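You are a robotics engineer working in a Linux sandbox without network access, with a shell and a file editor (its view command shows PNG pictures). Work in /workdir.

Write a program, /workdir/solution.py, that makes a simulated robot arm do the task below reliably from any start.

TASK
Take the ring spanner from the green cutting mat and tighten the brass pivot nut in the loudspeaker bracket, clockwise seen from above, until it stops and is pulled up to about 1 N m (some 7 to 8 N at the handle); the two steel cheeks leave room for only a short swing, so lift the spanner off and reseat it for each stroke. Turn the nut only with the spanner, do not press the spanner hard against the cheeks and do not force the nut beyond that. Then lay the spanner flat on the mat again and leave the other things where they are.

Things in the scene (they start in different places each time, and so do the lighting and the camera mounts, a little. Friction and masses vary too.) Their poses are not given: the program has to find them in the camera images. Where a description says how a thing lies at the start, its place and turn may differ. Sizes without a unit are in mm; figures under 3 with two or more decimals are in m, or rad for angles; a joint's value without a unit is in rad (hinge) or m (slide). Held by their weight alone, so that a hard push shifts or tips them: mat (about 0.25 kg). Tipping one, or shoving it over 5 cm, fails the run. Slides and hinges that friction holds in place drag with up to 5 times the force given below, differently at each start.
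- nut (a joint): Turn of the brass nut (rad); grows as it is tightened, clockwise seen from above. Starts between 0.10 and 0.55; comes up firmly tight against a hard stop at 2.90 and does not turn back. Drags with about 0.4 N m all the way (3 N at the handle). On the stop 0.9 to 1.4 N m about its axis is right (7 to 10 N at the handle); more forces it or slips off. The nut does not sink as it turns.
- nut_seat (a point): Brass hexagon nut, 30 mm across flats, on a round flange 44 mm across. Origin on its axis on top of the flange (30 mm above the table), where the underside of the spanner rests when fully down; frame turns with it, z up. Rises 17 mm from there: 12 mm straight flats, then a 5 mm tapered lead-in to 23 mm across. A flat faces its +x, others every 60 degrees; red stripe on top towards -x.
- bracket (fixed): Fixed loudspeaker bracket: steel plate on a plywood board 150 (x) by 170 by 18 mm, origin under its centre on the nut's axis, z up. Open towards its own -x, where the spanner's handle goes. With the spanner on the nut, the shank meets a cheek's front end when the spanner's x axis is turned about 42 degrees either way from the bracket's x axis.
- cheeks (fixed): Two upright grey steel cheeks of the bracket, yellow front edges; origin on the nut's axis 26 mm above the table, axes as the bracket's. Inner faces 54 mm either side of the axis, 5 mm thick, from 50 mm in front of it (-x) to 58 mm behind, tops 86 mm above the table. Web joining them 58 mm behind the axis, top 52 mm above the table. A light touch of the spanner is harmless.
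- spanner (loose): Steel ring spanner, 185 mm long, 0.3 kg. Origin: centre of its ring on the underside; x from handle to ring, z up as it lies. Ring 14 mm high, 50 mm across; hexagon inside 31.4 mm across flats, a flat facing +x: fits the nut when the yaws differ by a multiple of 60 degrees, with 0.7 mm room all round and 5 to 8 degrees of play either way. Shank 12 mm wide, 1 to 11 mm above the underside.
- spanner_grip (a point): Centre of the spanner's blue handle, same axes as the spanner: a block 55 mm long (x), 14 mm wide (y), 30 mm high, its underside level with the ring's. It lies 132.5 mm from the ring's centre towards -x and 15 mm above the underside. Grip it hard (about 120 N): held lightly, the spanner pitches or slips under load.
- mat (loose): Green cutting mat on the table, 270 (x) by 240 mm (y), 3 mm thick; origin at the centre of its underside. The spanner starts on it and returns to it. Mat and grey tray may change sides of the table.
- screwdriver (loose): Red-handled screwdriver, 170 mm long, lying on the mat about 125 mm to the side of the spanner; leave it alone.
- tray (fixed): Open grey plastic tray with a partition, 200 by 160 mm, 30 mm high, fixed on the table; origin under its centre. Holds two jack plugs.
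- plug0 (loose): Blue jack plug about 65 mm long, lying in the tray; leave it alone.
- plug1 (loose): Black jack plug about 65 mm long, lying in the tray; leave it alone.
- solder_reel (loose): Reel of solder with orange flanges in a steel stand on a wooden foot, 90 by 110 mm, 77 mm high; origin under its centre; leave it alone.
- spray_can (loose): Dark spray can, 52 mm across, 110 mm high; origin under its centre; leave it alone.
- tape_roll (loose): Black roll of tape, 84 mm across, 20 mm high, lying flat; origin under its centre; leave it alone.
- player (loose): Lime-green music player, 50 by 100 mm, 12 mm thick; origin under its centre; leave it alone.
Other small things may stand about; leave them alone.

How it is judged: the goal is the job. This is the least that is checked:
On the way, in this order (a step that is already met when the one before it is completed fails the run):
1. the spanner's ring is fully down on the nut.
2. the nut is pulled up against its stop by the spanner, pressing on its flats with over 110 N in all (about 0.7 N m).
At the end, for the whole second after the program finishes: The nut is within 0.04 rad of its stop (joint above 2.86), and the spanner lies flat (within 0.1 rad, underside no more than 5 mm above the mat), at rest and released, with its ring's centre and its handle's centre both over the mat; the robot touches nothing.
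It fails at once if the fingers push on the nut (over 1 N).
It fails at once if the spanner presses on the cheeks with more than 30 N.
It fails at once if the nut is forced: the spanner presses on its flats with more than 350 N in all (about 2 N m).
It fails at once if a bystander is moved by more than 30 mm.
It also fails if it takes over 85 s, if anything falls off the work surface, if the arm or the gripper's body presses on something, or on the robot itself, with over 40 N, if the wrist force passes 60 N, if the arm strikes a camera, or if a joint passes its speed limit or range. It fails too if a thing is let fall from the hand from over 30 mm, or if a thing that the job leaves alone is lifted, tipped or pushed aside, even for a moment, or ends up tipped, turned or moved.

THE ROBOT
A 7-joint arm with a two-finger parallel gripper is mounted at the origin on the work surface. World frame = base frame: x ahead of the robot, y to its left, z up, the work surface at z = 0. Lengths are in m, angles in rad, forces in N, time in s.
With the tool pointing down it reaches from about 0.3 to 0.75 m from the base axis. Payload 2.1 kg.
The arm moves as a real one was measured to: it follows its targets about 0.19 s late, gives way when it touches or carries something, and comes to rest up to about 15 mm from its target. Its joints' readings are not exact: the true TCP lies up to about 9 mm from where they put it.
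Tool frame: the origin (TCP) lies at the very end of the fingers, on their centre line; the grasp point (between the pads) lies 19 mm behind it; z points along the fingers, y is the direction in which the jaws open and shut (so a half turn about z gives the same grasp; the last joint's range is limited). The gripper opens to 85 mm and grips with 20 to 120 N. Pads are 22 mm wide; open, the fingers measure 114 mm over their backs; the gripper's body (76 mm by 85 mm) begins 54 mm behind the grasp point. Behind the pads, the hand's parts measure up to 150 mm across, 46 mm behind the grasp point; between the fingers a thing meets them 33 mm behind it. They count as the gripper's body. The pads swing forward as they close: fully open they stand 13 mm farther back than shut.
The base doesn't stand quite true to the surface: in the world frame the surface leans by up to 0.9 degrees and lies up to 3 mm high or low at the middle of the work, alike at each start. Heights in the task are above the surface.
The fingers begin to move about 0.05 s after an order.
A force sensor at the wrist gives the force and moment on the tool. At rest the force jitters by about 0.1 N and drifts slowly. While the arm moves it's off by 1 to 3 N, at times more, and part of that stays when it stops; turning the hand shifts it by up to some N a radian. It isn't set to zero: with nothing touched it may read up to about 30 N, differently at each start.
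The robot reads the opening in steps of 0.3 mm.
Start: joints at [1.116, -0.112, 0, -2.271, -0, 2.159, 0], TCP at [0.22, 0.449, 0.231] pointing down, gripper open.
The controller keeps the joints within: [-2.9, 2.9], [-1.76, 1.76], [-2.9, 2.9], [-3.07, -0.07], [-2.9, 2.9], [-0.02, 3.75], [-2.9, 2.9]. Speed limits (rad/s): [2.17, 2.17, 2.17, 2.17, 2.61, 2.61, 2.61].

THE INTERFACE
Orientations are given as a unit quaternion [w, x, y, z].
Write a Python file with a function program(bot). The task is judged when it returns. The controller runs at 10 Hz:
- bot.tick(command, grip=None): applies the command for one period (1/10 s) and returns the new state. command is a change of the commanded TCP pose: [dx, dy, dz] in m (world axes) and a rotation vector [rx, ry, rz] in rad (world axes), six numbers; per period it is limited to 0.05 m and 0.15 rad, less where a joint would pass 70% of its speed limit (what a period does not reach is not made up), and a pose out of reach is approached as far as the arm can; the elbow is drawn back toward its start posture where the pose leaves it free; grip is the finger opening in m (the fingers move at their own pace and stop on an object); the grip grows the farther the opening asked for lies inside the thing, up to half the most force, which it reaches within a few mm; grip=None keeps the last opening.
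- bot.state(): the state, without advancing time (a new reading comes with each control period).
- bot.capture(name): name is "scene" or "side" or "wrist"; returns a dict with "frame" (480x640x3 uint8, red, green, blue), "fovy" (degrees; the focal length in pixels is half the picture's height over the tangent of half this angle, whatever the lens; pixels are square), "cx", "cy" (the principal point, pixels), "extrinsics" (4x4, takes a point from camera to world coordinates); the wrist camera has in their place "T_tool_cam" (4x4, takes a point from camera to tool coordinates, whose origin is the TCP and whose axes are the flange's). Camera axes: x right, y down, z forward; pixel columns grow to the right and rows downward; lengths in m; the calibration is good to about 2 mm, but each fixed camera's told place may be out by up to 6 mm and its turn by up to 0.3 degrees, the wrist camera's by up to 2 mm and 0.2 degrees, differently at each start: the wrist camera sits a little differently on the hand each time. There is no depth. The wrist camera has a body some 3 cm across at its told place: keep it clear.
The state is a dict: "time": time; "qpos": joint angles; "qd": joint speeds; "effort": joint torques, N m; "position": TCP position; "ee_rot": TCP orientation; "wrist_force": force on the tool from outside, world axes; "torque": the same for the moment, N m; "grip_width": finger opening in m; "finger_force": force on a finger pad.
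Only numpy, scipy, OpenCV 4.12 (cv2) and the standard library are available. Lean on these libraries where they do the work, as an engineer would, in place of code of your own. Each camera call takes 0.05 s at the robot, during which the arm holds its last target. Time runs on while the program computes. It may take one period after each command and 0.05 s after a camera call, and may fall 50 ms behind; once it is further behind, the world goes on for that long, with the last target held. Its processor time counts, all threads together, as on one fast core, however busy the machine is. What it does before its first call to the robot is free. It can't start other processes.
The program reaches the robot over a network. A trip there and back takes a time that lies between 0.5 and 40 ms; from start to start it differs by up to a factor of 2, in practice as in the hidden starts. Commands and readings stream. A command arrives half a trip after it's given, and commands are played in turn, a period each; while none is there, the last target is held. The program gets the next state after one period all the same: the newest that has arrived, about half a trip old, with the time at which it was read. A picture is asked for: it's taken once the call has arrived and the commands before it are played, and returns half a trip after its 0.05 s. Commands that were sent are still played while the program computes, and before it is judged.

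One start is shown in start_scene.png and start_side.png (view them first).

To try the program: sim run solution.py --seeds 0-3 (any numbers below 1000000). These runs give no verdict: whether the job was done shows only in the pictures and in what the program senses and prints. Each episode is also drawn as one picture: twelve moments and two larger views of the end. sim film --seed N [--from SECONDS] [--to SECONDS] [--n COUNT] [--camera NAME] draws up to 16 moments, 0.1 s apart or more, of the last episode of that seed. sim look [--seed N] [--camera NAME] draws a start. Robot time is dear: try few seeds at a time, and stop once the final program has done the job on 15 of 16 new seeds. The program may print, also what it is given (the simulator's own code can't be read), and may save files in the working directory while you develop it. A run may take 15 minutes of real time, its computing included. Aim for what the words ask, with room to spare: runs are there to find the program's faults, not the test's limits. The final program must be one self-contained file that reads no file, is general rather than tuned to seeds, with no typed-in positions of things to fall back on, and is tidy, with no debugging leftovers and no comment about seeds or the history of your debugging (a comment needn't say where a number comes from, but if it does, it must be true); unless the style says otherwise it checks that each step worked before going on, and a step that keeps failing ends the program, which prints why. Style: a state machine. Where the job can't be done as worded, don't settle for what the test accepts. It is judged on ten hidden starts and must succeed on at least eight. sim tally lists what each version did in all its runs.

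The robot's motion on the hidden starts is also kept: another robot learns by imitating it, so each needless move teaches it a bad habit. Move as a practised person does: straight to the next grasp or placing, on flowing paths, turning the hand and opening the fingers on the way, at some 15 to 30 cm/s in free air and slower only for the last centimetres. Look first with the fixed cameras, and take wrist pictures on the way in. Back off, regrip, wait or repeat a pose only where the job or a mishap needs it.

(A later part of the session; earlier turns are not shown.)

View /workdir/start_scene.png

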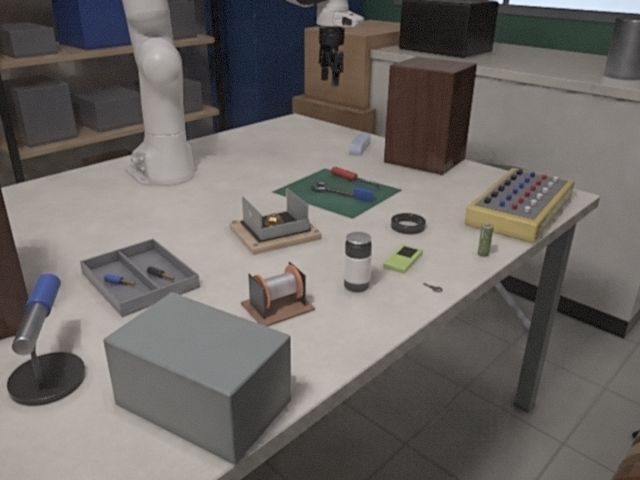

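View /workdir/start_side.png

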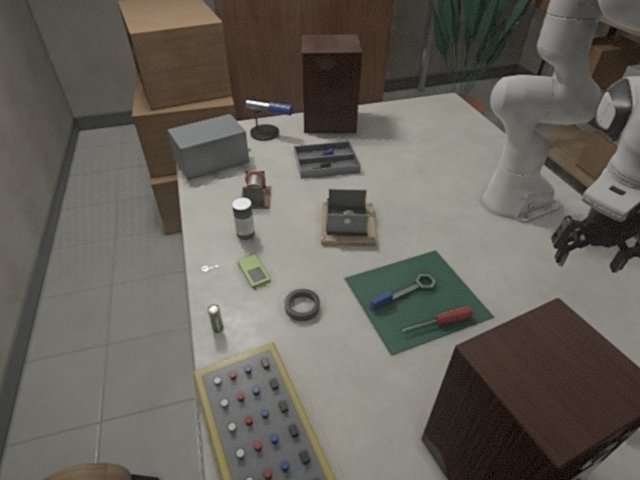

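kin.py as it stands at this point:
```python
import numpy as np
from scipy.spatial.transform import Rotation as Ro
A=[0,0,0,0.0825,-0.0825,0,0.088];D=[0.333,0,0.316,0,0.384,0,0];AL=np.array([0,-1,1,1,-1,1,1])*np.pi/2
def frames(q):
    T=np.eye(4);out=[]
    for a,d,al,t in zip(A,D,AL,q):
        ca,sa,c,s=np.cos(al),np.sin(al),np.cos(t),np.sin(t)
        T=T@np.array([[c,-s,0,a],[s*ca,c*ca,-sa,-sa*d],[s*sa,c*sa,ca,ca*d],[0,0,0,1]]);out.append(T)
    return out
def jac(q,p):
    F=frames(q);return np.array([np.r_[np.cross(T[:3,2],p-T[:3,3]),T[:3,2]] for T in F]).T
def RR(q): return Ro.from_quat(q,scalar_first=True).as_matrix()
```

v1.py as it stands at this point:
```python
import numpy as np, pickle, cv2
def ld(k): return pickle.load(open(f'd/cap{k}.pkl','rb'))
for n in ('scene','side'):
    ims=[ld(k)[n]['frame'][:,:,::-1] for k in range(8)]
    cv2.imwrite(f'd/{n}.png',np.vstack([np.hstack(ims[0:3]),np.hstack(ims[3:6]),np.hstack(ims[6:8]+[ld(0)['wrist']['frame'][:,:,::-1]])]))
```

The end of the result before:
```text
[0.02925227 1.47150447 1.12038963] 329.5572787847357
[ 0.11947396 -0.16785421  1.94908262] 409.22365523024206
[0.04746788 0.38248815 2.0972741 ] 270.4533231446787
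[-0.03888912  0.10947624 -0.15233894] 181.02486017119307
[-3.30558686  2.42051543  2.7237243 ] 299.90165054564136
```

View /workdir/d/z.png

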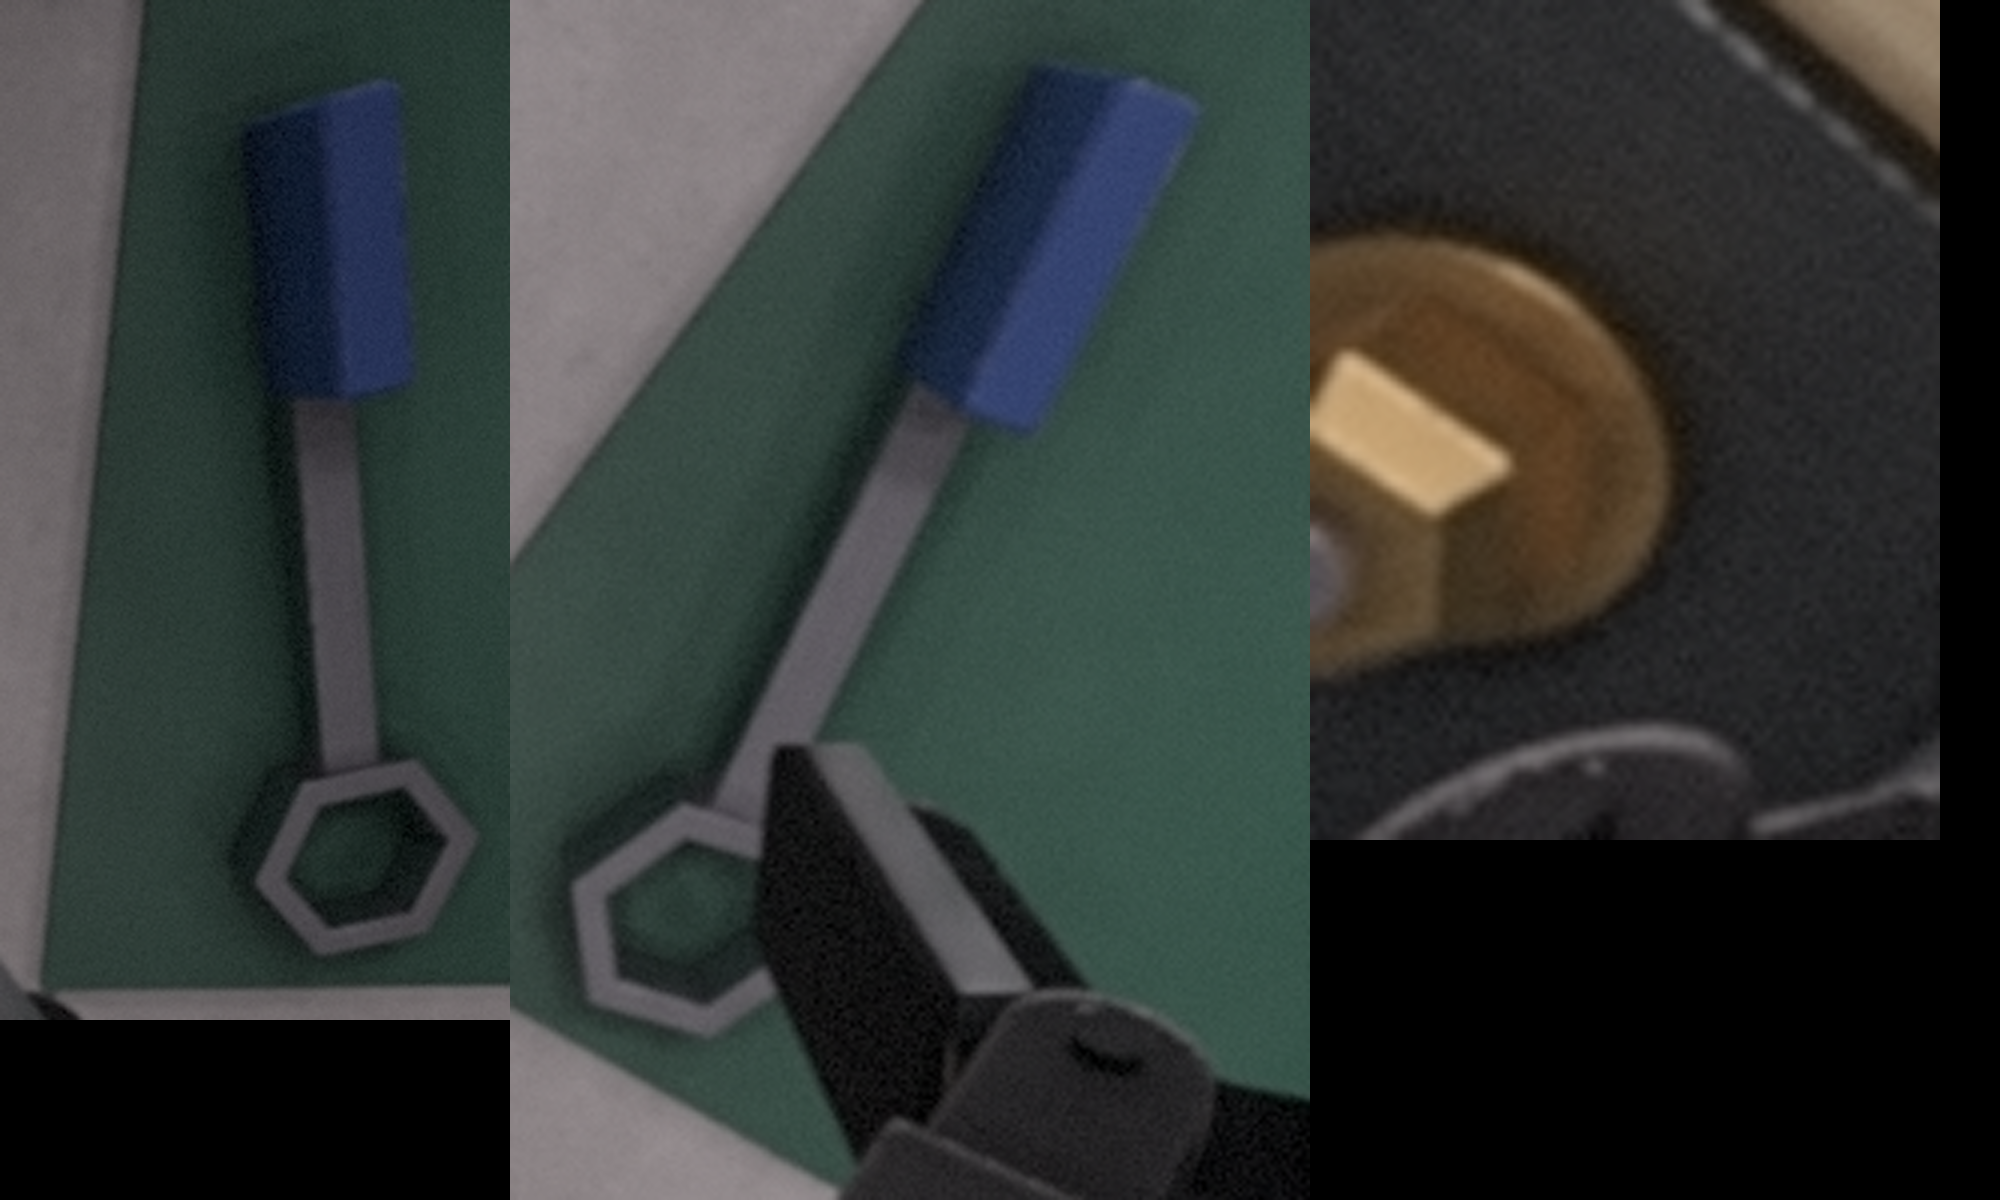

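```bash
cd /workdir; cat > sur.py <<'E'
from kin import *
import pickle
Q0=np.array([1.116,-0.112,0,-2.271,0,2.159,0])
KQ=np.array([40,30,50,25,35,25,10.]);DQ=np.array([4,6,5,5,3,2,1.]);KX=np.array([750]*3+[15]*3,float);DX=np.array([37]*3+[2]*3,float)
def fk(q):
    T=frames(q)[-1];return T[:3,3]+T[:3,2]*0.2804,T[:3,:3]
class Bot:
    def __init__(s,fr=(.7,.95,.8,1.2,.9,.42,.4),off=(0,-1.1,0,.9,0,.15,0),delay=4,ns=0.04,I=(1.2,1.5,1.1,.9,.2,.2,.1),ds=1.):
        s.q=Q0.copy();s.qc=Q0.copy();s.v=np.zeros(7);s.p,s.R=fk(s.q);s.t=0;s.fr=np.array(fr);s.off=np.array(off);s.buf=[s.qc]*delay;s.ns=ns;s.I=np.diag(I);s.ds=ds
        s.ext=np.zeros(6)
    def state(s):
        p,R=fk(s.q);return dict(time=s.t,qpos=s.q.copy(),qd=s.v.copy(),position=p,ee_rot=Ro.from_matrix(R).as_quat(scalar_first=True),wrist_force=np.zeros(3),torque=np.zeros(3),grip_width=.085,finger_force=0)
    def run(s,n,q0,q1):
        for k in range(n):
            s.buf.append(q0+(q1-q0)*(k+1)/n);qc=s.buf.pop(0);dt=.01
            if k%5==0:
                p,R=fk(s.q);J=jac(s.q,p-R[:,2]*.1734);K=np.diag(KQ)+J.T@(KX[:,None]*J);Dm=s.ds*(np.diag(DQ)+J.T@(DX[:,None]*J));te=jac(s.q,p).T@s.ext
            A=s.I/dt+Dm+K*dt;b=s.I@s.v/dt+K@(qc-s.q)-s.off+te
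            v=s.v.copy()
            for it in range(6):
                for j in range(7):
                    r=b[j]-A[j]@v+A[j,j]*v[j];v[j]=np.sign(r)*max(abs(r)-s.fr[j],0)/A[j,j]
            s.v=v;s.q=s.q+v*dt;s.t+=dt
    def tick(s,c,grip=None):
        c=np.array(c);s.p=s.p+c[:3];s.R=Ro.from_rotvec(c[3:]).as_matrix()@s.R;q=s.qc.copy()
        for it in range(3):
            p,R=fk(q);J=jac(q,p);Jp=np.linalg.pinv(J);q=q+Jp@np.r_[s.p-p,Ro.from_matrix(s.R@R.T).as_rotvec()]
            if it==0:q+=(np.eye(7)-Jp@J)@(Q0-q)*s.ns
        s.run(10,s.qc,q);s.qc=q;return s.state()
    def capture(s,n): s.run(6,s.qc,s.qc)
if __name__=='__main__':
  np.set_printoptions(precision=3,suppress=True,linewidth=200)
  log,pics=pickle.load(open('d/ex1.pkl','rb'));caps=[p[3] for p in pics]
  def trial(show=False,**k):
    b=Bot(**k);p=log[0]['cp']*0+fk(Q0)[0];y=1.116;E=[]
    for i,s in enumerate(log[:190]):
        if i in caps:b.capture(0)
        o=b.tick([*(s['cp']-p),0,0,s['cyaw']-y]);p=s['cp'];y=s['cyaw']
        E.append(np.r_[(o['position']-s['position'])*1e3,Ro.from_matrix(RR(o['ee_rot'])@RR(s['ee_rot']).T).as_rotvec()*1e3,o['qpos'][2]-s['qpos'][2]])
    print(k,np.sqrt(np.mean(np.square(E),0)))
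  for d in (0,2,4):
    for ds in (1,1.3): trial(delay=d,ds=ds)
  for ns in (.02,.08,.15): trial(delay=2,ns=ns)
E
python3 sur.py
```

```text
{'delay': 0, 'ds': 1} [ 7.149 12.837  4.33   7.996  7.57  43.819  0.501]
{'delay': 0, 'ds': 1.3} [ 5.714 11.031  3.557  8.077  8.153 26.337  0.5  ]
{'delay': 2, 'ds': 1} [ 6.218 10.934  3.771  8.046  7.476 33.282  0.5  ]
{'delay': 2, 'ds': 1.3} [ 4.782  9.145  3.004  8.142  8.094 15.998  0.499]
{'delay': 4, 'ds': 1} [ 5.328  9.056  3.223  8.105  7.399 22.795  0.5  ]
{'delay': 4, 'ds': 1.3} [3.902 7.295 2.467 8.216 8.05  6.285 0.498]
{'delay': 2, 'ns': 0.02} [ 6.214 10.957  3.775  7.681  7.572 33.256  0.492]
{'delay': 2, 'ns': 0.08} [ 6.23  10.95   3.766  8.425  7.292 33.322  0.511]
{'delay': 2, 'ns': 0.15} [ 6.147 11.043  3.761  9.366  6.898 33.456  0.521]
```

```bash
cd /workdir; sed -i 's/(Q0-q)\*s.ns/((Q0-q)*np.array([0,0,1,0,0,0,0]))*s.ns/' sur.py; python3 - <<'E'
import re
s=open('/workdir/sur.py').read()
s=s[:s.index("  for d in (0,2,4)")]+"""  for d in (3,5,7):
    for ds in (1,1.2,1.4): trial(delay=d,ds=ds,ns=.1)
  for ns in (.05,.15,.25): trial(delay=5,ds=1.2,ns=ns)
"""
open('/workdir/sur.py','w').write(s)
E
python3 sur.py
```

```text
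{'delay': 3, 'ds': 1, 'ns': 0.1} [ 5.699  9.455  3.524  4.344  4.514 29.29   0.025]
{'delay': 3, 'ds': 1.2, 'ns': 0.1} [ 4.745  8.253  3.021  4.545  4.812 17.552  0.024]
{'delay': 3, 'ds': 1.4, 'ns': 0.1} [3.85  7.07  2.556 4.838 5.211 7.616 0.023]
{'delay': 5, 'ds': 1, 'ns': 0.1} [ 4.81   7.543  2.962  4.213  4.368 18.809  0.024]
{'delay': 5, 'ds': 1.2, 'ns': 0.1} [3.863 6.348 2.463 4.447 4.703 7.361 0.023]
{'delay': 5, 'ds': 1.4, 'ns': 0.1} [2.982 5.177 2.013 4.77  5.133 6.882 0.023]
{'delay': 7, 'ds': 1, 'ns': 0.1} [3.992 5.655 2.416 4.101 4.247 8.497 0.023]
{'delay': 7, 'ds': 1.2, 'ns': 0.1} [3.075 4.475 1.927 4.368 4.618 4.594 0.023]
{'delay': 7, 'ds': 1.4, 'ns': 0.1} [ 2.253  3.335  1.506  4.721  5.078 15.982  0.022]
{'delay': 5, 'ds': 1.2, 'ns': 0.05} [3.852 6.451 2.412 4.737 4.562 7.12  0.06 ]
{'delay': 5, 'ds': 1.2, 'ns': 0.15} [3.879 6.414 2.491 5.308 4.805 7.425 0.059]
{'delay': 5, 'ds': 1.2, 'ns': 0.25} [3.937 6.484 2.512 6.56  5.113 7.828 0.091]
```

```bash
cd /workdir; cat > fit.py <<'E'
import sur,pickle
from sur import *
from scipy.optimize import least_squares
np.set_printoptions(precision=3,suppress=True,linewidth=200)
log,pics=pickle.load(open('d/ex1.pkl','rb'));caps=[p[3] for p in pics]
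DQ0=DQ.copy()
def res(x,d):
    sur.KX[:3]=750*x[0];sur.DX[:3]=37*x[1];sur.DQ[:]=DQ0*x[2];sur.DX[3:]=2*x[3]
    b=Bot(delay=d,ns=.1,fr=x[4:11],off=[0,x[11],0,x[12],0,x[13],0]);p=fk(Q0)[0];y=1.116;E=[]
    for i,s in enumerate(log[:190]):
        if i in caps:b.capture(0)
        o=b.tick([*(s['cp']-p),0,0,s['cyaw']-y]);p=s['cp'];y=s['cyaw']
        E.append(np.r_[(o['position']-s['position'])*1e3,Ro.from_matrix(RR(o['ee_rot'])@RR(s['ee_rot']).T).as_rotvec()*200])
    return np.ravel(E)
import sys
d=int(sys.argv[1])
r=least_squares(res,[1,1.5,1.2,1.2,.7,.95,.8,1.2,.9,.42,.4,-1.1,.9,.15],args=(d,),diff_step=.02,max_nfev=8)
print(d,r.x,np.sqrt((r.fun.reshape(-1,6)**2).mean(0)))
E
for d in 2 4 6; do OMP_NUM_THREADS=1 python3 fit.py $d & done; wait
```

```text
4 [ 0.479  1.201  1.405  1.309  0.671  0.839  0.685  0.77   0.834  0.598  0.409 -0.845  0.576 -0.002] [0.793 1.313 0.65  0.378 0.299 0.784]
6 [ 0.595  1.286  1.358  1.119  0.682  0.934  0.695  0.896  0.832  0.607  0.4   -0.981  0.684  0.042] [0.831 1.083 0.542 0.363 0.325 0.362]
2 [ 0.366  1.044  1.446  1.502  0.642  0.756  0.653  0.644  0.839  0.597  0.414 -0.709  0.473 -0.053] [0.908 1.612 0.792 0.406 0.426 1.299]
```

```bash
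cd /workdir; python3 - <<'E'
s=open('/workdir/sur.py').read()
s=s.replace("DQ=np.array([4,6,5,5,3,2,1.])","DQ=np.array([4,6,5,5,3,2,1.])*1.36").replace("[750]*3","[450]*3").replace("[37]*3+[2]*3","[47.6]*3+[2.24]*3").replace("fr=(.7,.95,.8,1.2,.9,.42,.4),off=(0,-1.1,0,.9,0,.15,0),delay=4,ns=0.04","fr=(.68,.93,.7,.9,.83,.6,.4),off=(0,-.98,0,.68,0,.04,0),delay=6,ns=0.1")
open('/workdir/sur.py','w').write(s)
E
cat > ctl.py <<'E'
from sur import *
import itertools
FR=np.array([.68,.93,.7,.9,.83,.6,.4])
def down(y): return Ro.from_euler('z',y).as_matrix()@np.diag([1,-1,-1])
def diff(a,b): return np.r_[a[0]-b[0],Ro.from_matrix(a[1]@b[1].T).as_rotvec()]
def add(a,d): return a[0]+d[:3],Ro.from_rotvec(d[3:]).as_matrix()@a[1]
def trial(c=.8,dl=.004,ke=.5,ki=.15,a=.42,kp=0,frs=1,show=False,ext=-3):
    b=Bot(fr=FR*frs);b.ext[2]=ext;s=b.state();ref=cmd=lag=prev=(s['position'],RR(s['ee_rot']));z=np.zeros(7);bias=np.zeros(6);out=[]
    def step(new):
        nonlocal s,ref,cmd,lag,z,bias,prev
        pose=(s['position'],RR(s['ee_rot']));J=jac(s['qpos'],pose[0]);Jf=jac(s['qpos'],pose[0]-pose[1][:,2]*.1734);Jp=np.linalg.pinv(J)
        K=np.diag(KQ)+Jf.T@(KX[:,None]*Jf)
        e=diff(lag,pose);mv=diff(new,ref)
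        z=np.clip(z+Jp@(mv+ke*e)/dl,-1,1)
        sp=np.linalg.norm(diff(ref,lag)*[1,1,1,.15,.15,.15])
        bias+=ki*e/(1+(sp/.008)**2)
        u=add(new,J@np.linalg.solve(K,c*FR*z)+bias+kp*e)
        s=b.tick(diff(u,cmd));cmd=u
        mid=add(ref,mv*0.15)
        lag=add(lag,a*diff(mid,lag));ref=new
    def move(n,y,T,hold=8):
        n0=ref[0]+ref[1][:,0]*.125;y0=np.arctan2(ref[1][1,0],ref[1][0,0]);N=int(T*10);E=[]
        for i in range(1,N+hold+1):
            u=min(i/N,1);u=u*u*(3-2*u);R=down(y0+(y-y0)*u);step((n0+(np.array(n)-n0)*u-R[:,0]*.125,R))
            R=RR(s['ee_rot']);r=s['position']+R[:,0]*.125-(lag[0]+lag[1][:,0]*.125);E.append(np.r_[r*1e3,diff((r,R),lag)[3:]*1e3])
            if show:print(i,E[-1],z)
        E=np.array(E);out.append(np.r_[np.linalg.norm(E[N+2,:2]),np.linalg.norm(E[-1,:2]),np.abs(E[-1,2]),np.linalg.norm(E[-1,3:]),np.linalg.norm(E[:,:2],axis=1).max()*(T<2)])
    move([.55,.25,.15],.4,2.2);move([.55,.25,.02],.4,1.2);move([.6,0,.1],-.3,2.2);move([.6,0,.03],-.3,1.5);move([.6,0,.055],-.3,.6);move([.6,0,.055],.6,1.4);move([.6,0,.03],.6,1.)
    move([.602,0.002,.03],.6,.3)
    return np.array(out)
if __name__=='__main__':
  np.set_printoptions(precision=1,suppress=True,linewidth=200)
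  for k in [dict(c=0,ki=0),dict(c=0,ki=.2),dict(c=0,ki=.3,kp=.5),dict(),dict(c=1),dict(ke=1),dict(dl=.002),dict(dl=.008),dict(ki=.08),dict(ki=.25),dict(kp=.5),dict(a=.36),dict(a=.48),dict(frs=.7),dict(frs=1.3)]:
    o=trial(**k);print(k,np.round(o.mean(0),2).tolist(),o.max(0))
E
OMP_NUM_THREADS=1 python3 ctl.py
```

```text
{'c': 0, 'ki': 0} [5.79, 5.82, 7.75, 20.61, 5.55] [ 8.7  8.7 11.7 27.1  9. ]
{'c': 0, 'ki': 0.2} [3.65, 1.76, 1.04, 6.8, 3.57] [ 7.   3.3  2.1 14.5  9.7]
{'c': 0, 'ki': 0.3, 'kp': 0.5} [2.03, 0.98, 0.85, 3.73, 2.72] [3.9 1.7 1.7 7.6 6.9]
{} [1.31, 1.17, 0.92, 3.07, 1.68] [3.2 2.5 3.9 7.9 4.6]
{'c': 1} [1.13, 0.92, 0.81, 2.37, 1.59] [3.1 1.6 3.2 5.  3.3]
{'ke': 1} [1.66, 0.82, 1.05, 2.54, 1.81] [3.8 1.9 2.9 4.4 5. ]
{'dl': 0.002} [1.47, 0.84, 1.05, 2.53, 1.66] [3.7 1.6 3.  4.1 4.6]
{'dl': 0.008} [1.46, 1.0, 0.96, 3.31, 2.02] [3.7 2.8 4.2 7.3 4.7]
{'ki': 0.08} [1.61, 1.74, 1.29, 4.54, 1.88] [ 3.9  3.8  5.7 11.2  4.2]
{'ki': 0.25} [1.11, 0.7, 0.86, 1.71, 1.68] [2.6 1.9 1.8 3.9 5. ]
{'kp': 0.5} [1.22, 0.51, 0.62, 2.47, 1.38] [2.8 1.  1.8 5.4 2.8]
{'a': 0.36} [1.78, 1.38, 1.23, 3.6, 1.88] [4.5 3.4 3.  7.2 5. ]
{'a': 0.48} [1.05, 0.84, 0.67, 2.66, 1.7] [3.3 1.8 3.7 6.4 4.5]
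{'frs': 0.7} [1.11, 0.95, 0.91, 2.14, 1.57] [2.7 1.8 2.8 5.5 3.6]
{'frs': 1.3} [1.9, 1.58, 1.41, 5.38, 2.06] [4.5 3.3 3.4 7.8 4.3]
```

```bash
cd /workdir; cat > ctl2.py <<'E'
from ctl import *
np.set_printoptions(precision=1,suppress=True,linewidth=200)
B=dict(c=.9,ke=.7,dl=.003,ki=.22,kp=.5,a=.46)
for k in [{},dict(frs=.7),dict(frs=1.3),dict(kp=.8),dict(kp=.8,ki=.3),dict(a=.42),dict(a=.52)]:
    o=trial(**{**B,**k});print(k,np.round(o.mean(0),2).tolist(),o.max(0))
print(trial(**B))
E
OMP_NUM_THREADS=1 python3 ctl2.py
```

```text
{} [1.01, 0.96, 0.44, 2.18, 1.49] [2.  2.8 0.8 6.8 3.7]
{'frs': 0.7} [1.01, 1.38, 1.01, 5.16, 1.64] [1.5 3.2 1.5 6.9 3.5]
{'frs': 1.3} [1.37, 0.82, 0.68, 2.88, 1.87] [3.1 3.1 1.3 5.6 3.9]
{'kp': 0.8} [0.77, 0.96, 0.73, 2.63, 1.31] [2.5 2.6 1.8 9.4 2.8]
{'kp': 0.8, 'ki': 0.3} [0.9, 1.22, 0.45, 2.7, 1.56] [2.1 2.7 1.4 9.6 3.1]
{'a': 0.42} [1.26, 0.91, 0.53, 2.45, 1.35] [2.3 2.7 1.5 7.7 3.1]
{'a': 0.52} [0.83, 0.84, 0.44, 2.23, 1.62] [1.8 2.5 1.6 4.9 3.8]
[[1.5 2.8 0.8 2.  0. ]
 [0.8 0.3 0.4 2.1 3.7]
 [1.2 0.9 0.2 1.4 0. ]
 [0.2 0.6 0.7 1.6 1.5]
 [0.9 0.9 0.7 1.8 1.5]
 [2.  1.2 0.4 6.8 2.8]
 [0.4 0.7 0.2 1.  1.4]
 [1.1 0.3 0.1 0.8 1.1]]
```

```bash
cd /workdir; cat > vis.py <<'E'
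import cv2
import numpy as np
from scipy.spatial.transform import Rotation

class Failure(Exception):
    pass

def rot_z(a):
    c, s = np.cos(a), np.sin(a)
    return np.array([[c, -s, 0], [s, c, 0], [0, 0, 1]])

def heading(a):
    return np.array([np.cos(a), np.sin(a), 0.0])

def wrap(a, period=2 * np.pi):
    return (a + period / 2) % period - period / 2

def sample(image, uv):
    """Bilinear lookup of an image at an array of pixel positions."""
    flat = uv.reshape(-1, uv.shape[-2], 2).astype(np.float32)
    out = cv2.remap(image, flat, None, cv2.INTER_LINEAR)
    return out.reshape(uv.shape[:-1] + image.shape[2:])

class View:
    """A picture with its pinhole camera, placed in the world."""

    def __init__(self, shot, camera_to_world, blind=None):
        self.frame = shot["frame"]
        self.focal = self.frame.shape[0] / 2 / np.tan(np.radians(shot["fovy"]) / 2)
        self.centre = np.array([shot["cx"], shot["cy"]])
        self.rot, self.eye = camera_to_world[:3, :3], camera_to_world[:3, 3]
        self.clear = np.zeros(self.frame.shape[:2], np.uint8)
        self.clear[4:-4, 4:-4] = 1
        if blind is not None:
            cv2.fillPoly(self.clear, [blind], 0)
        self.tone = np.sqrt(cv2.GaussianBlur(self.frame, (0, 0), 0.8).astype(np.float32))

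    def project(self, points):
        p = (points - self.eye) @ self.rot
        return self.focal * p[..., :2] / p[..., 2:] + self.centre

    def colours(self, points):
        """Red, green and blue seen at world points."""
        return np.moveaxis(sample(self.tone, self.project(points)) ** 2 + 1, -1, 0)

CELL = 0.003
GRID = np.stack(np.meshgrid(np.arange(0.15, 0.85, CELL), np.arange(-0.6, 0.6, CELL), [0.0], indexing="ij"), -1)[:, :, 0]

def table_colours(view, height):
    """Map of the work area at a height, white-balanced on the table."""
    rgb = view.colours(GRID + [0, 0, height])
    white = np.median(rgb[:, ::4, ::4], axis=(1, 2))
    return rgb / white[:, None, None]

def is_green(r, g, b):
    return (g > 1.15 * r) & (g > 1.03 * b) & (b > 0.9 * r)

def is_blue(r, g, b):
    return (b > 1.35 * r) & (b > 1.2 * g)

def is_plywood(r, g, b):
    return (r > 1.22 * b) & (r < 2.1 * b) & (g > 0.74 * r) & (g < 0.95 * r) & (r > 0.35)

def largest_blob(mask):
    count, labels, stats, _ = cv2.connectedComponentsWithStats(mask.astype(np.uint8))
    return labels == (1 + np.argmax(stats[1:, cv2.CC_STAT_AREA]) if count > 1 else -1)

def find_mat(views):
    green = np.any([is_green(*table_colours(v, 0.003)) for v in views], axis=0)
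    blob = largest_blob(cv2.morphologyEx(green.astype(np.uint8), cv2.MORPH_OPEN, np.ones((3, 3))))
    if blob.sum() * CELL ** 2 < 0.025:
        raise Failure("the mat is not in sight")
    corners = cv2.boxPoints(cv2.minAreaRect(GRID[blob][:, :2].astype(np.float32)))
    side = max(corners[1] - corners[0], corners[2] - corners[1], key=np.linalg.norm)
    return np.array([*corners.mean(0), 0, np.arctan2(side[1], side[0])])

def on_mat(mat, points, margin=0.0):
    local = (points - mat[:3]) @ rot_z(mat[3])
    return np.all(np.abs(local[..., :2]) < np.array([0.135, 0.12]) - margin, axis=-1)

def find_spanner(views, mat):
    near = on_mat(mat, GRID, -0.03)
    blue = np.array([is_blue(*table_colours(v, 0.02)) & near for v in views])
    blob = largest_blob(blue.all(0) if blue.all(0).sum() > 30 else blue.any(0))
    if blob.sum() < 30:
        raise Failure("the spanner's handle is not in sight")
    handle = GRID[blob].mean(0)
    turn = np.linspace(0, 2 * np.pi, 12, endpoint=False)
    along = np.linspace(0.04, 0.1, 12)
    steel = np.r_[np.c_[along, 0 * along], np.c_[0.1325 + 0.02 * np.cos(turn), 0.02 * np.sin(turn)]]
    beside = np.r_[np.c_[along, 0 * along + 0.03], np.c_[along, 0 * along - 0.03]]
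    yaws = np.radians(np.arange(0, 360, 2))
    score = np.zeros(len(yaws))
    for v in views:
        for shape, sign in ((steel, -1), (beside, 0.5)):
            points = np.array([handle + np.c_[shape, np.full(len(shape), 0.012)] @ rot_z(y).T for y in yaws])
            r, g, b = v.colours(points)
            score += sign * np.mean(np.where(on_mat(mat, points), np.clip(np.log(g / r), 0, 0.6), 0.3), axis=1)
    rings = handle + 0.1325 * np.array([heading(y) for y in yaws])
    best = np.argmax(np.where(on_mat(mat, rings, -0.01), score, -np.inf))
    return np.array([*rings[best, :2], 0.003, yaws[best]])

def find_board(views):
    wood = sum(is_plywood(*table_colours(v, 0.018)).astype(np.float32) for v in views)
    span = np.arange(-45, 46) * CELL
    patch = np.stack(np.meshgrid(span, span, indexing="ij"), -1)
    best = (0, None)
    for yaw in np.radians(np.arange(-45, 46, 3)):
        inset = np.min(np.array([0.075, 0.085]) - np.abs(patch @ rot_z(yaw)[:2, :2]), axis=-1)
        rim = (inset > 0) & (inset < 0.018)
        around = (inset < -0.012) & (inset > -0.03)
        kernel = (rim - 0.7 * around - 0.3 * (inset > 0.025)) / rim.sum()
        score = cv2.filter2D(wood, -1, kernel.astype(np.float32), borderType=cv2.BORDER_CONSTANT)
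        cell = np.unravel_index(np.argmax(score), score.shape)
        if score[cell] > best[0]:
            best = (score[cell], np.array([*GRID[cell], yaw]))
    if best[0] < 0.25:
        raise Failure("the bracket is not in sight")
    print('board score',best[0])
    return best[1]
E
cat > v6.py <<'E'
from vis import *
import pickle,time,sys,glob
np.set_printoptions(precision=3,suppress=True,linewidth=200)
out=[]
for k in range(8):
    d=pickle.load(open(f'd/cap{k}.pkl','rb'));t=time.process_time()
    V=[View(d[n],np.array(d[n]['extrinsics'])) for n in ('side','scene')]
    m=find_mat(V);s=find_spanner(V,m);b=find_board(V);print(k,m,s,b,time.process_time()-t)
    im=V[0].frame[:,:,::-1].copy();im=cv2.resize(im,None,fx=2,fy=2)
    def poly(p,pts,z):cv2.polylines(im,[((V[0].project(np.c_[pts,[z]*len(pts)]@rot_z(p[3]).T+p[:3])+.25)*2).round().astype('i4')],True,(0,0,255))
    R=np.array([[1,1],[1,-1],[-1,-1],[-1,1]]);poly(m,R*[.135,.12],.003);poly(b,R*[.075,.085],.018);poly(s,R*.02,.014);poly(s,R*[.0275,.007]-[.1325,0],.03)
    out.append(im[260:780,400:1000])
cv2.imwrite('d/z.png',np.vstack([np.hstack(out[:3]),np.hstack(out[3:6]),np.hstack(out[5:])]))
E
python3 v6.py
```

View /workdir/d/z.png

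```text
board score 0.74815464
0 [ 0.52  -0.239  0.    -0.134] [ 0.421 -0.275  0.003  2.897] [ 0.579  0.015  0.    -0.314] 0.4211639949999999
board score 0.6373462
1 [0.57  0.228 0.    0.   ] [0.626 0.132 0.003 6.213] [ 0.543 -0.033  0.     0.314] 0.38402698800000024
board score 0.6176573
2 [ 0.552 -0.255  0.     0.   ] [ 0.569 -0.339  0.003  5.55 ] [ 0.534 -0.012  0.     0.052] 0.36353751999999995
board score 0.4516844
3 [ 0.401 -0.362  0.    -0.203] [ 0.466 -0.374  0.003  0.   ] [ 0.579 -0.231  0.     0.   ] 0.36501487
board score 0.89330983
4 [ 0.507 -0.364  0.    -0.111] [ 0.419 -0.355  0.003  2.653] [ 0.546  0.057  0.    -0.157] 0.35786487399999967
board score 0.9563811
5 [ 0.459 -0.315  0.     0.13 ] [ 0.433 -0.403  0.003  4.084] [ 0.681  0.018  0.    -0.052] 0.35030097400000004
board score 0.6749561
6 [0.478 0.287 0.    0.   ] [0.575 0.224 0.003 0.244] [ 0.717 -0.021  0.    -0.314] 0.35320031699999976
board score 0.8696492
7 [ 0.482  0.273  0.    -0.087] [0.443 0.281 0.003 2.304] [ 0.642 -0.048  0.    -0.262] 0.3395619900000004
```

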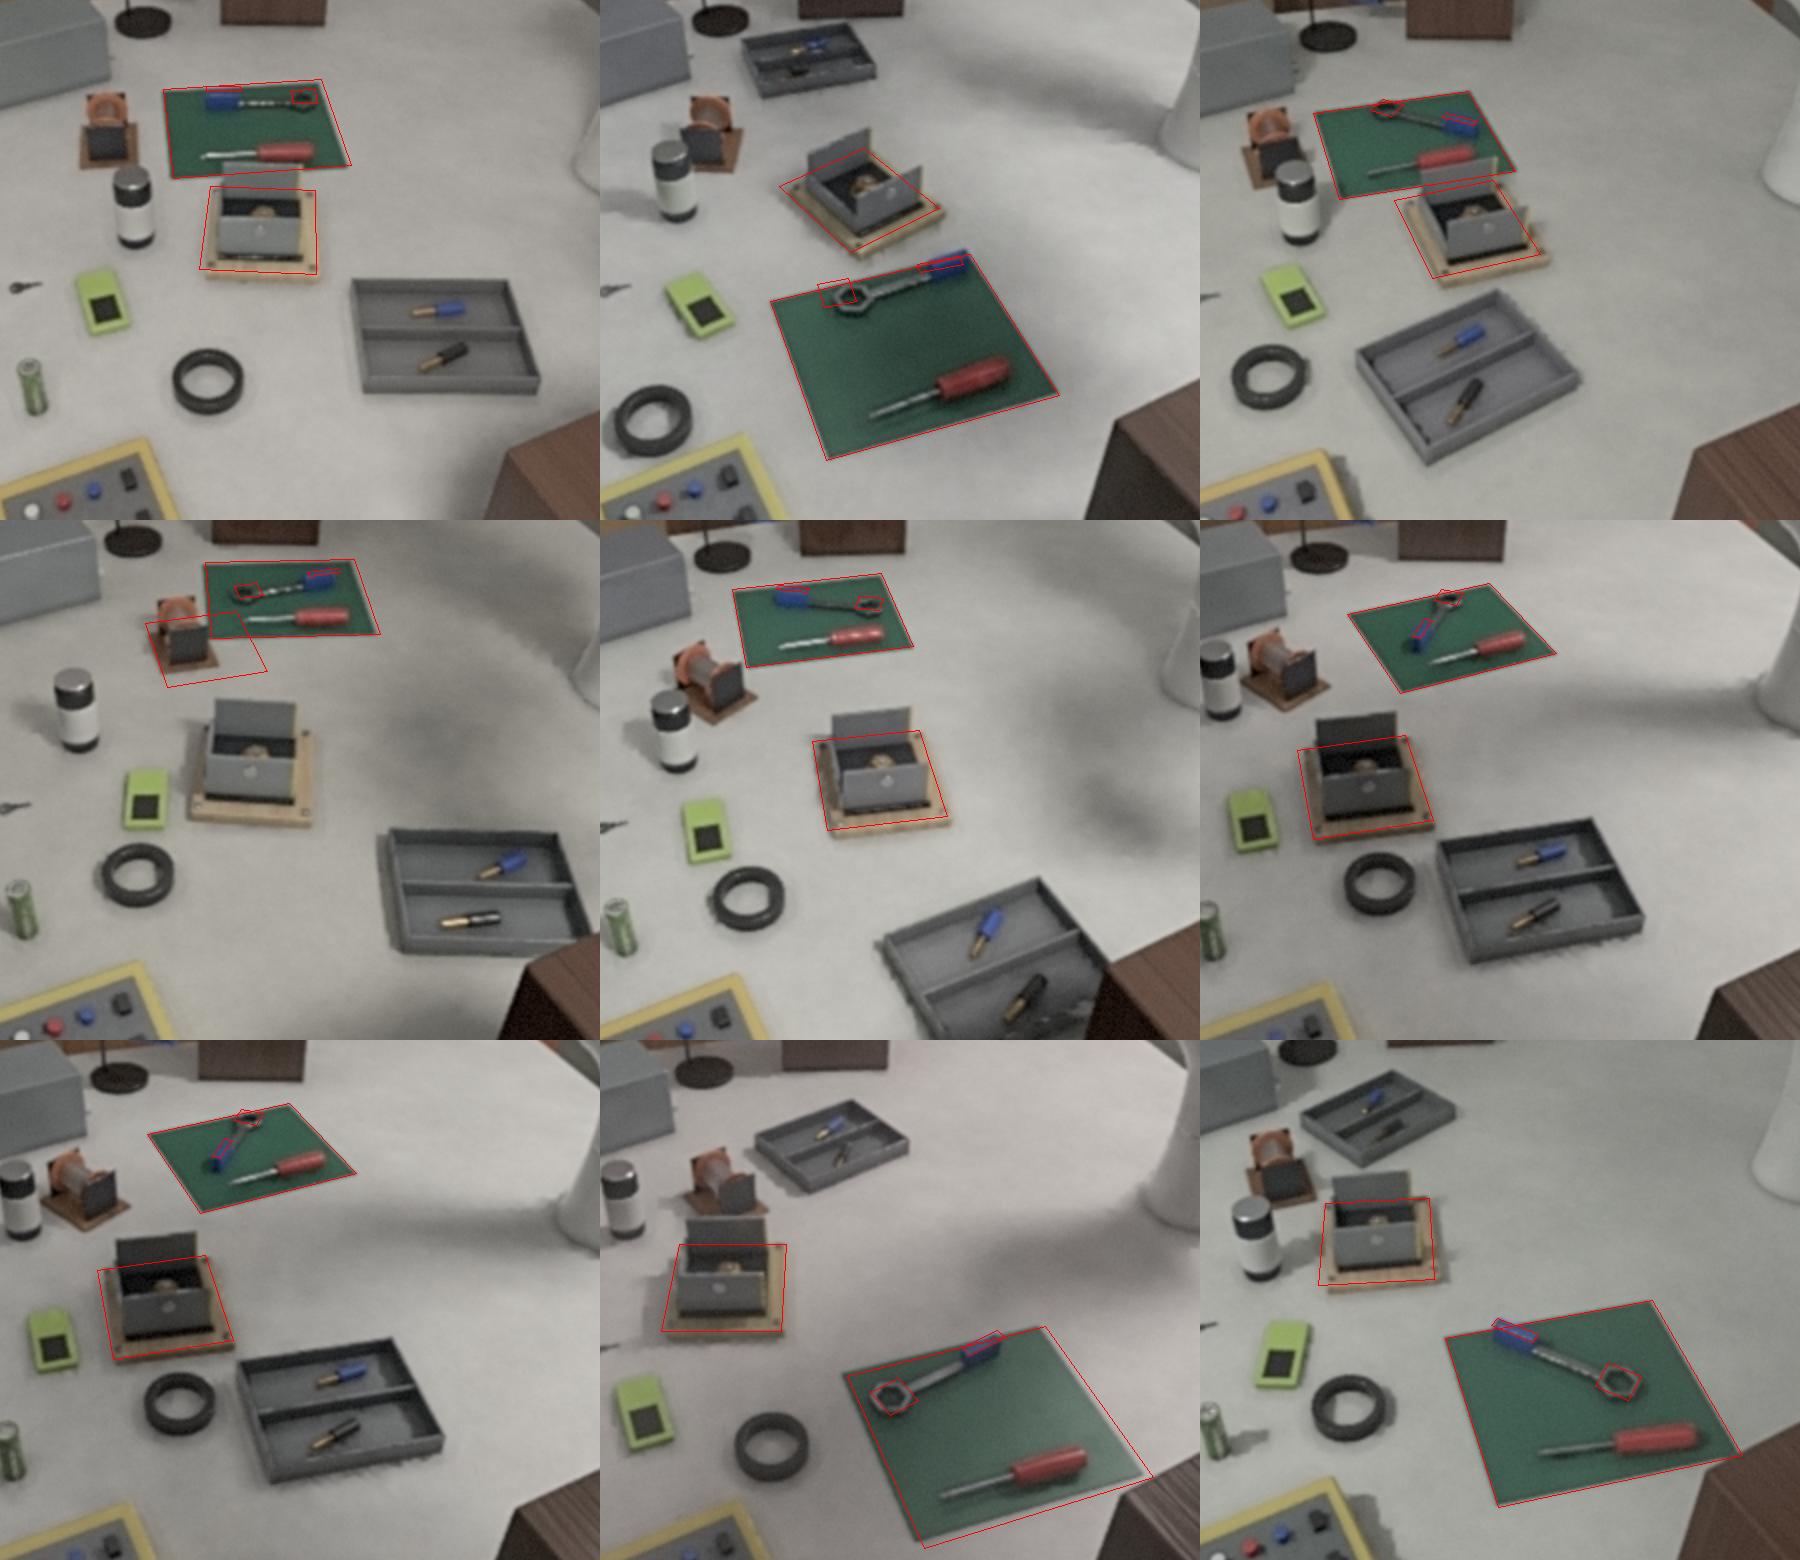

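```bash
cd /workdir; cat > edges.py <<'E'
from vis import *
from scipy.spatial import ConvexHull
from scipy.ndimage import maximum_filter1d

def rectangle(x0, x1, y0, y1, z):
    return np.array([[x0, y0, z], [x1, y0, z], [x1, y1, z], [x0, y1, z]]) / 1000

def polygon(across, z, sides=6):
    """Regular polygon with a flat facing +x, from its width across flats in mm."""
    a = (np.arange(sides) + 0.5) * 2 * np.pi / sides
    r = across / 2 / np.cos(np.pi / sides)
    return np.c_[r * np.cos(a), r * np.sin(a), np.full(sides, z)] / 1000

def box(x0, x1, y0, y1, z0, z1):
    return rectangle(x0, x1, y0, y1, z0), rectangle(x0, x1, y0, y1, z1)

def outline(corners):
    return list(zip(corners, np.roll(corners, -1, axis=0)))

def wireframe(bottom, top):
    return outline(bottom) + outline(top) + list(zip(bottom, top))

class Model:
    """Points along a thing's edges, and the convex solids that can hide them."""

    def __init__(self, edges, solids, pitch):
        points, tangents = [], []
        for a, b in edges:
            length = np.linalg.norm(b - a)
            n = max(1, round(length / pitch))
            points += [a + (b - a) * (i + 0.8) / (n + 0.6) for i in range(n)]
            tangents += [(b - a) / length] * n
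        self.points, self.tangents = np.array(points), np.array(tangents)
        self.solids = [np.unique(ConvexHull(np.vstack(s)).equations.round(7), axis=0) for s in solids]

    def visible(self, view, pose):
        """World points and picture normals of the edge points that the view can see."""
        rot = rot_z(pose[3])
        ray = (view.eye - pose[:3]) @ rot - self.points
        seen = np.ones(len(ray), bool)
        for planes in self.solids:
            rate = ray @ planes[:, :3].T + 1e-12
            cut = -(self.points @ planes[:, :3].T + planes[:, 3] + 0.0002) / rate
            seen &= np.where(rate < 0, cut, 0).max(1).clip(0) >= np.where(rate > 0, cut, 1).min(1)
        points = self.points @ rot.T + pose[:3]
        uv = view.project(points)
        along = view.project(points + 0.001 * self.tangents @ rot.T) - uv
        length = np.linalg.norm(along, axis=1, keepdims=True)
        seen &= (sample(view.clear, uv) > 0) & (length[:, 0] > 0.3 * np.median(length))
        return points[seen], (along[:, ::-1] * [1, -1] / (length + 1e-9))[seen]

def probe(model, views, pose, reach):
    """Contrast across each visible edge point, and how far a change of pose shifts that point."""
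    offsets = np.arange(-reach - 1, reach + 1.1, 0.5)
    contrast, shifts = [], []
    for view in views:
        points, normals = model.visible(view, pose)
        if len(points) < 10:
            continue
        uv = view.project(points)
        tones = sample(view.tone, uv[:, None] + offsets[:, None] * normals[:, None])
        contrast.append(np.linalg.norm(tones[:, 4:] - tones[:, :-4], axis=2))
        motions = [*np.eye(3), np.cross([0, 0, 1], points - pose[:3])]
        shifts.append(np.array([np.sum((view.project(points + 1e-4 * m) - uv) * normals, 1) for m in motions]).T / 1e-4)
    if not contrast:
        return np.zeros((1, len(offsets) - 4)), np.zeros((1, 4))
    return np.vstack(contrast), np.vstack(shifts)

def search(model, views, pose, distance, angle):
    """The pose on a grid around the given one whose edges meet the most contrast."""
    reach = 30
    contrast, shifts = probe(model, views, pose, reach)
    contrast = maximum_filter1d(contrast / (contrast + 1.5), 5, axis=1)[::2]
    slides = np.linspace(-distance, distance, 13)
    steps = np.stack(np.meshgrid(slides, slides, [0], np.linspace(-angle, angle, 9)), -1).reshape(-1, 4)
    index = np.rint(2 * (steps @ shifts[::2].T + reach)).astype(int).clip(0, 4 * reach)
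    return pose + steps[np.argmax(contrast[np.arange(len(contrast)), index].sum(1))]

def refine(model, views, pose, height, height_error=0.004, reaches=(5, 3, 2, 2)):
    """Least-squares fit of x, y, z, yaw to the edges. Also gives the share of points found on an edge."""
    prior = np.diag([0.05, 0.05, height_error, 0.5]) ** 2
    for reach in reaches:
        contrast, shifts = probe(model, views, pose, reach)
        offsets = np.linspace(-reach, reach, contrast.shape[1])
        rows = np.arange(len(contrast))
        peak = np.argmax(contrast * np.exp(-0.5 * (offsets / reach) ** 2), axis=1).clip(1, len(offsets) - 2)
        before, top, after = (contrast[rows, peak + i] for i in (-1, 0, 1))
        found = offsets[peak] + (0.25 * (after - before) / np.maximum(2 * top - before - after, 1e-3)).clip(-0.5, 0.5)
        trust = np.clip(top - 0.3, 0, 1.0)
        step, pull = np.zeros(4), np.array([0, 0, height - pose[2], 0])
        for scale in (reach, reach / 2, 0.7, 0.5):
            weight = 0.1 * trust / (1 + ((found - shifts @ step) / scale) ** 2)
            step = np.linalg.solve((shifts.T * weight) @ shifts + np.linalg.inv(prior),
                                   shifts.T @ (weight * found) + np.linalg.solve(prior, pull))
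        pose = pose + step
    return pose, np.sum((np.abs(found - shifts @ step) < 1) & (top > 0.6)) / max(len(top), 60)

HANDLE = box(-160, -105, -7, 7, 0, 30)
SHANK = box(-105, -22, -6, 6, 1, 11)
SPANNER = Model(wireframe(*HANDLE) + outline(SHANK[1])[::2] + outline(polygon(43.4, 14)) + outline(polygon(31.4, 14)),
                [HANDLE, SHANK, (polygon(43.4, 0), polygon(43.4, 14))], 0.003)
BOARD = box(-75, 75, -85, 85, 0, 18)
CHEEKS = [box(-50, 58, 54, 59, 26, 86), box(-50, 58, -59, -54, 26, 86)]
WEB = box(58, 63, -59, 59, 26, 52)
PLATE = box(-55, 63, -59, 59, 18, 26)
BRACKET = Model(outline(BOARD[1]) + outline(BOARD[0]) + wireframe(*CHEEKS[0]) + wireframe(*CHEEKS[1]) + outline(WEB[1]) + outline(polygon(44, 30, 24)),
                [BOARD, *CHEEKS, WEB, PLATE, (polygon(30, 30), polygon(30, 42), polygon(23, 47))], 0.007)
def draw(view,model,pose,k=3,half=130):
    im=cv2.resize(view.frame[:,:,::-1],None,fx=k,fy=k,interpolation=cv2.INTER_CUBIC)
    im=(255*(im/255.)**.7).astype('u1')
    p,n=model.visible(view,pose)
    if len(p)==0: return np.zeros((2*half*k,2*half*k,3),'u1')
    uv=(view.project(p)+.5)*k-.5
    for u in uv: cv2.circle(im,(int(u[0]*4),int(u[1]*4)),4,(0,0,255),-1,cv2.LINE_AA,2)
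    c=(uv.max(0)+uv.min(0))/2
    return cv2.getRectSubPix(im,(2*half*k,2*half*k),(int(c[0]),int(c[1])))
E
cat > v7.py <<'E'
from edges import *
from kin import RR
import pickle,time
np.set_printoptions(precision=4,suppress=True,linewidth=200)
log,pics=pickle.load(open('d/ex1.pkl','rb'))
out=[]
for i in (0,1,2,3,4,7):
    a,c,b,n=pics[i];T=np.eye(4);T[:3,:3]=RR(b['ee_rot']);T[:3,3]=b['position']
    v=View(c,T@c['T_tool_cam']);p=np.array([0.575,0.224,0.003,0.244]);t=time.process_time()
    p=search(SPANNER,[v],p,.018,.14);p=search(SPANNER,[v],p,.006,.05)
    p,q=refine(SPANNER,[v],p,.003);print(p,q,time.process_time()-t,(b['position']-a['position'])/(b['time']-a['time']));out.append(draw(v,SPANNER,p,2,160))
cv2.imwrite('d/z.png',np.vstack([np.hstack(out[:3]),np.hstack(out[3:6])]))
E
OMP_NUM_THREADS=1 python3 v7.py
```

View /workdir/d/z.png

```text
[0.5958 0.2033 0.0035 0.2978] 0.37446808510638296 0.022498204999999993 [ 0.1308 -0.2341  0.0119]
[0.599  0.2014 0.0036 0.2041] 0.8290598290598291 0.019968631000000014 [ 0.1042 -0.2354 -0.0019]
[0.5851 0.2172 0.0038 0.241 ] 0.7763713080168776 0.015006681999999993 [-0.0001 -0.001   0.0012]
[0.5824 0.2189 0.0032 0.2526] 0.7983193277310925 0.013025627999999956 [ 0.      0.0013 -0.0004]
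[0.5844 0.2194 0.004  0.2511] 0.7455357142857143 0.012609013000000058 [0.0001 0.0005 0.0002]
[0.5825 0.2218 0.0039 0.2462] 0.6553191489361702 0.012805468999999903 [ 0.0001 -0.0001  0.0001]
```

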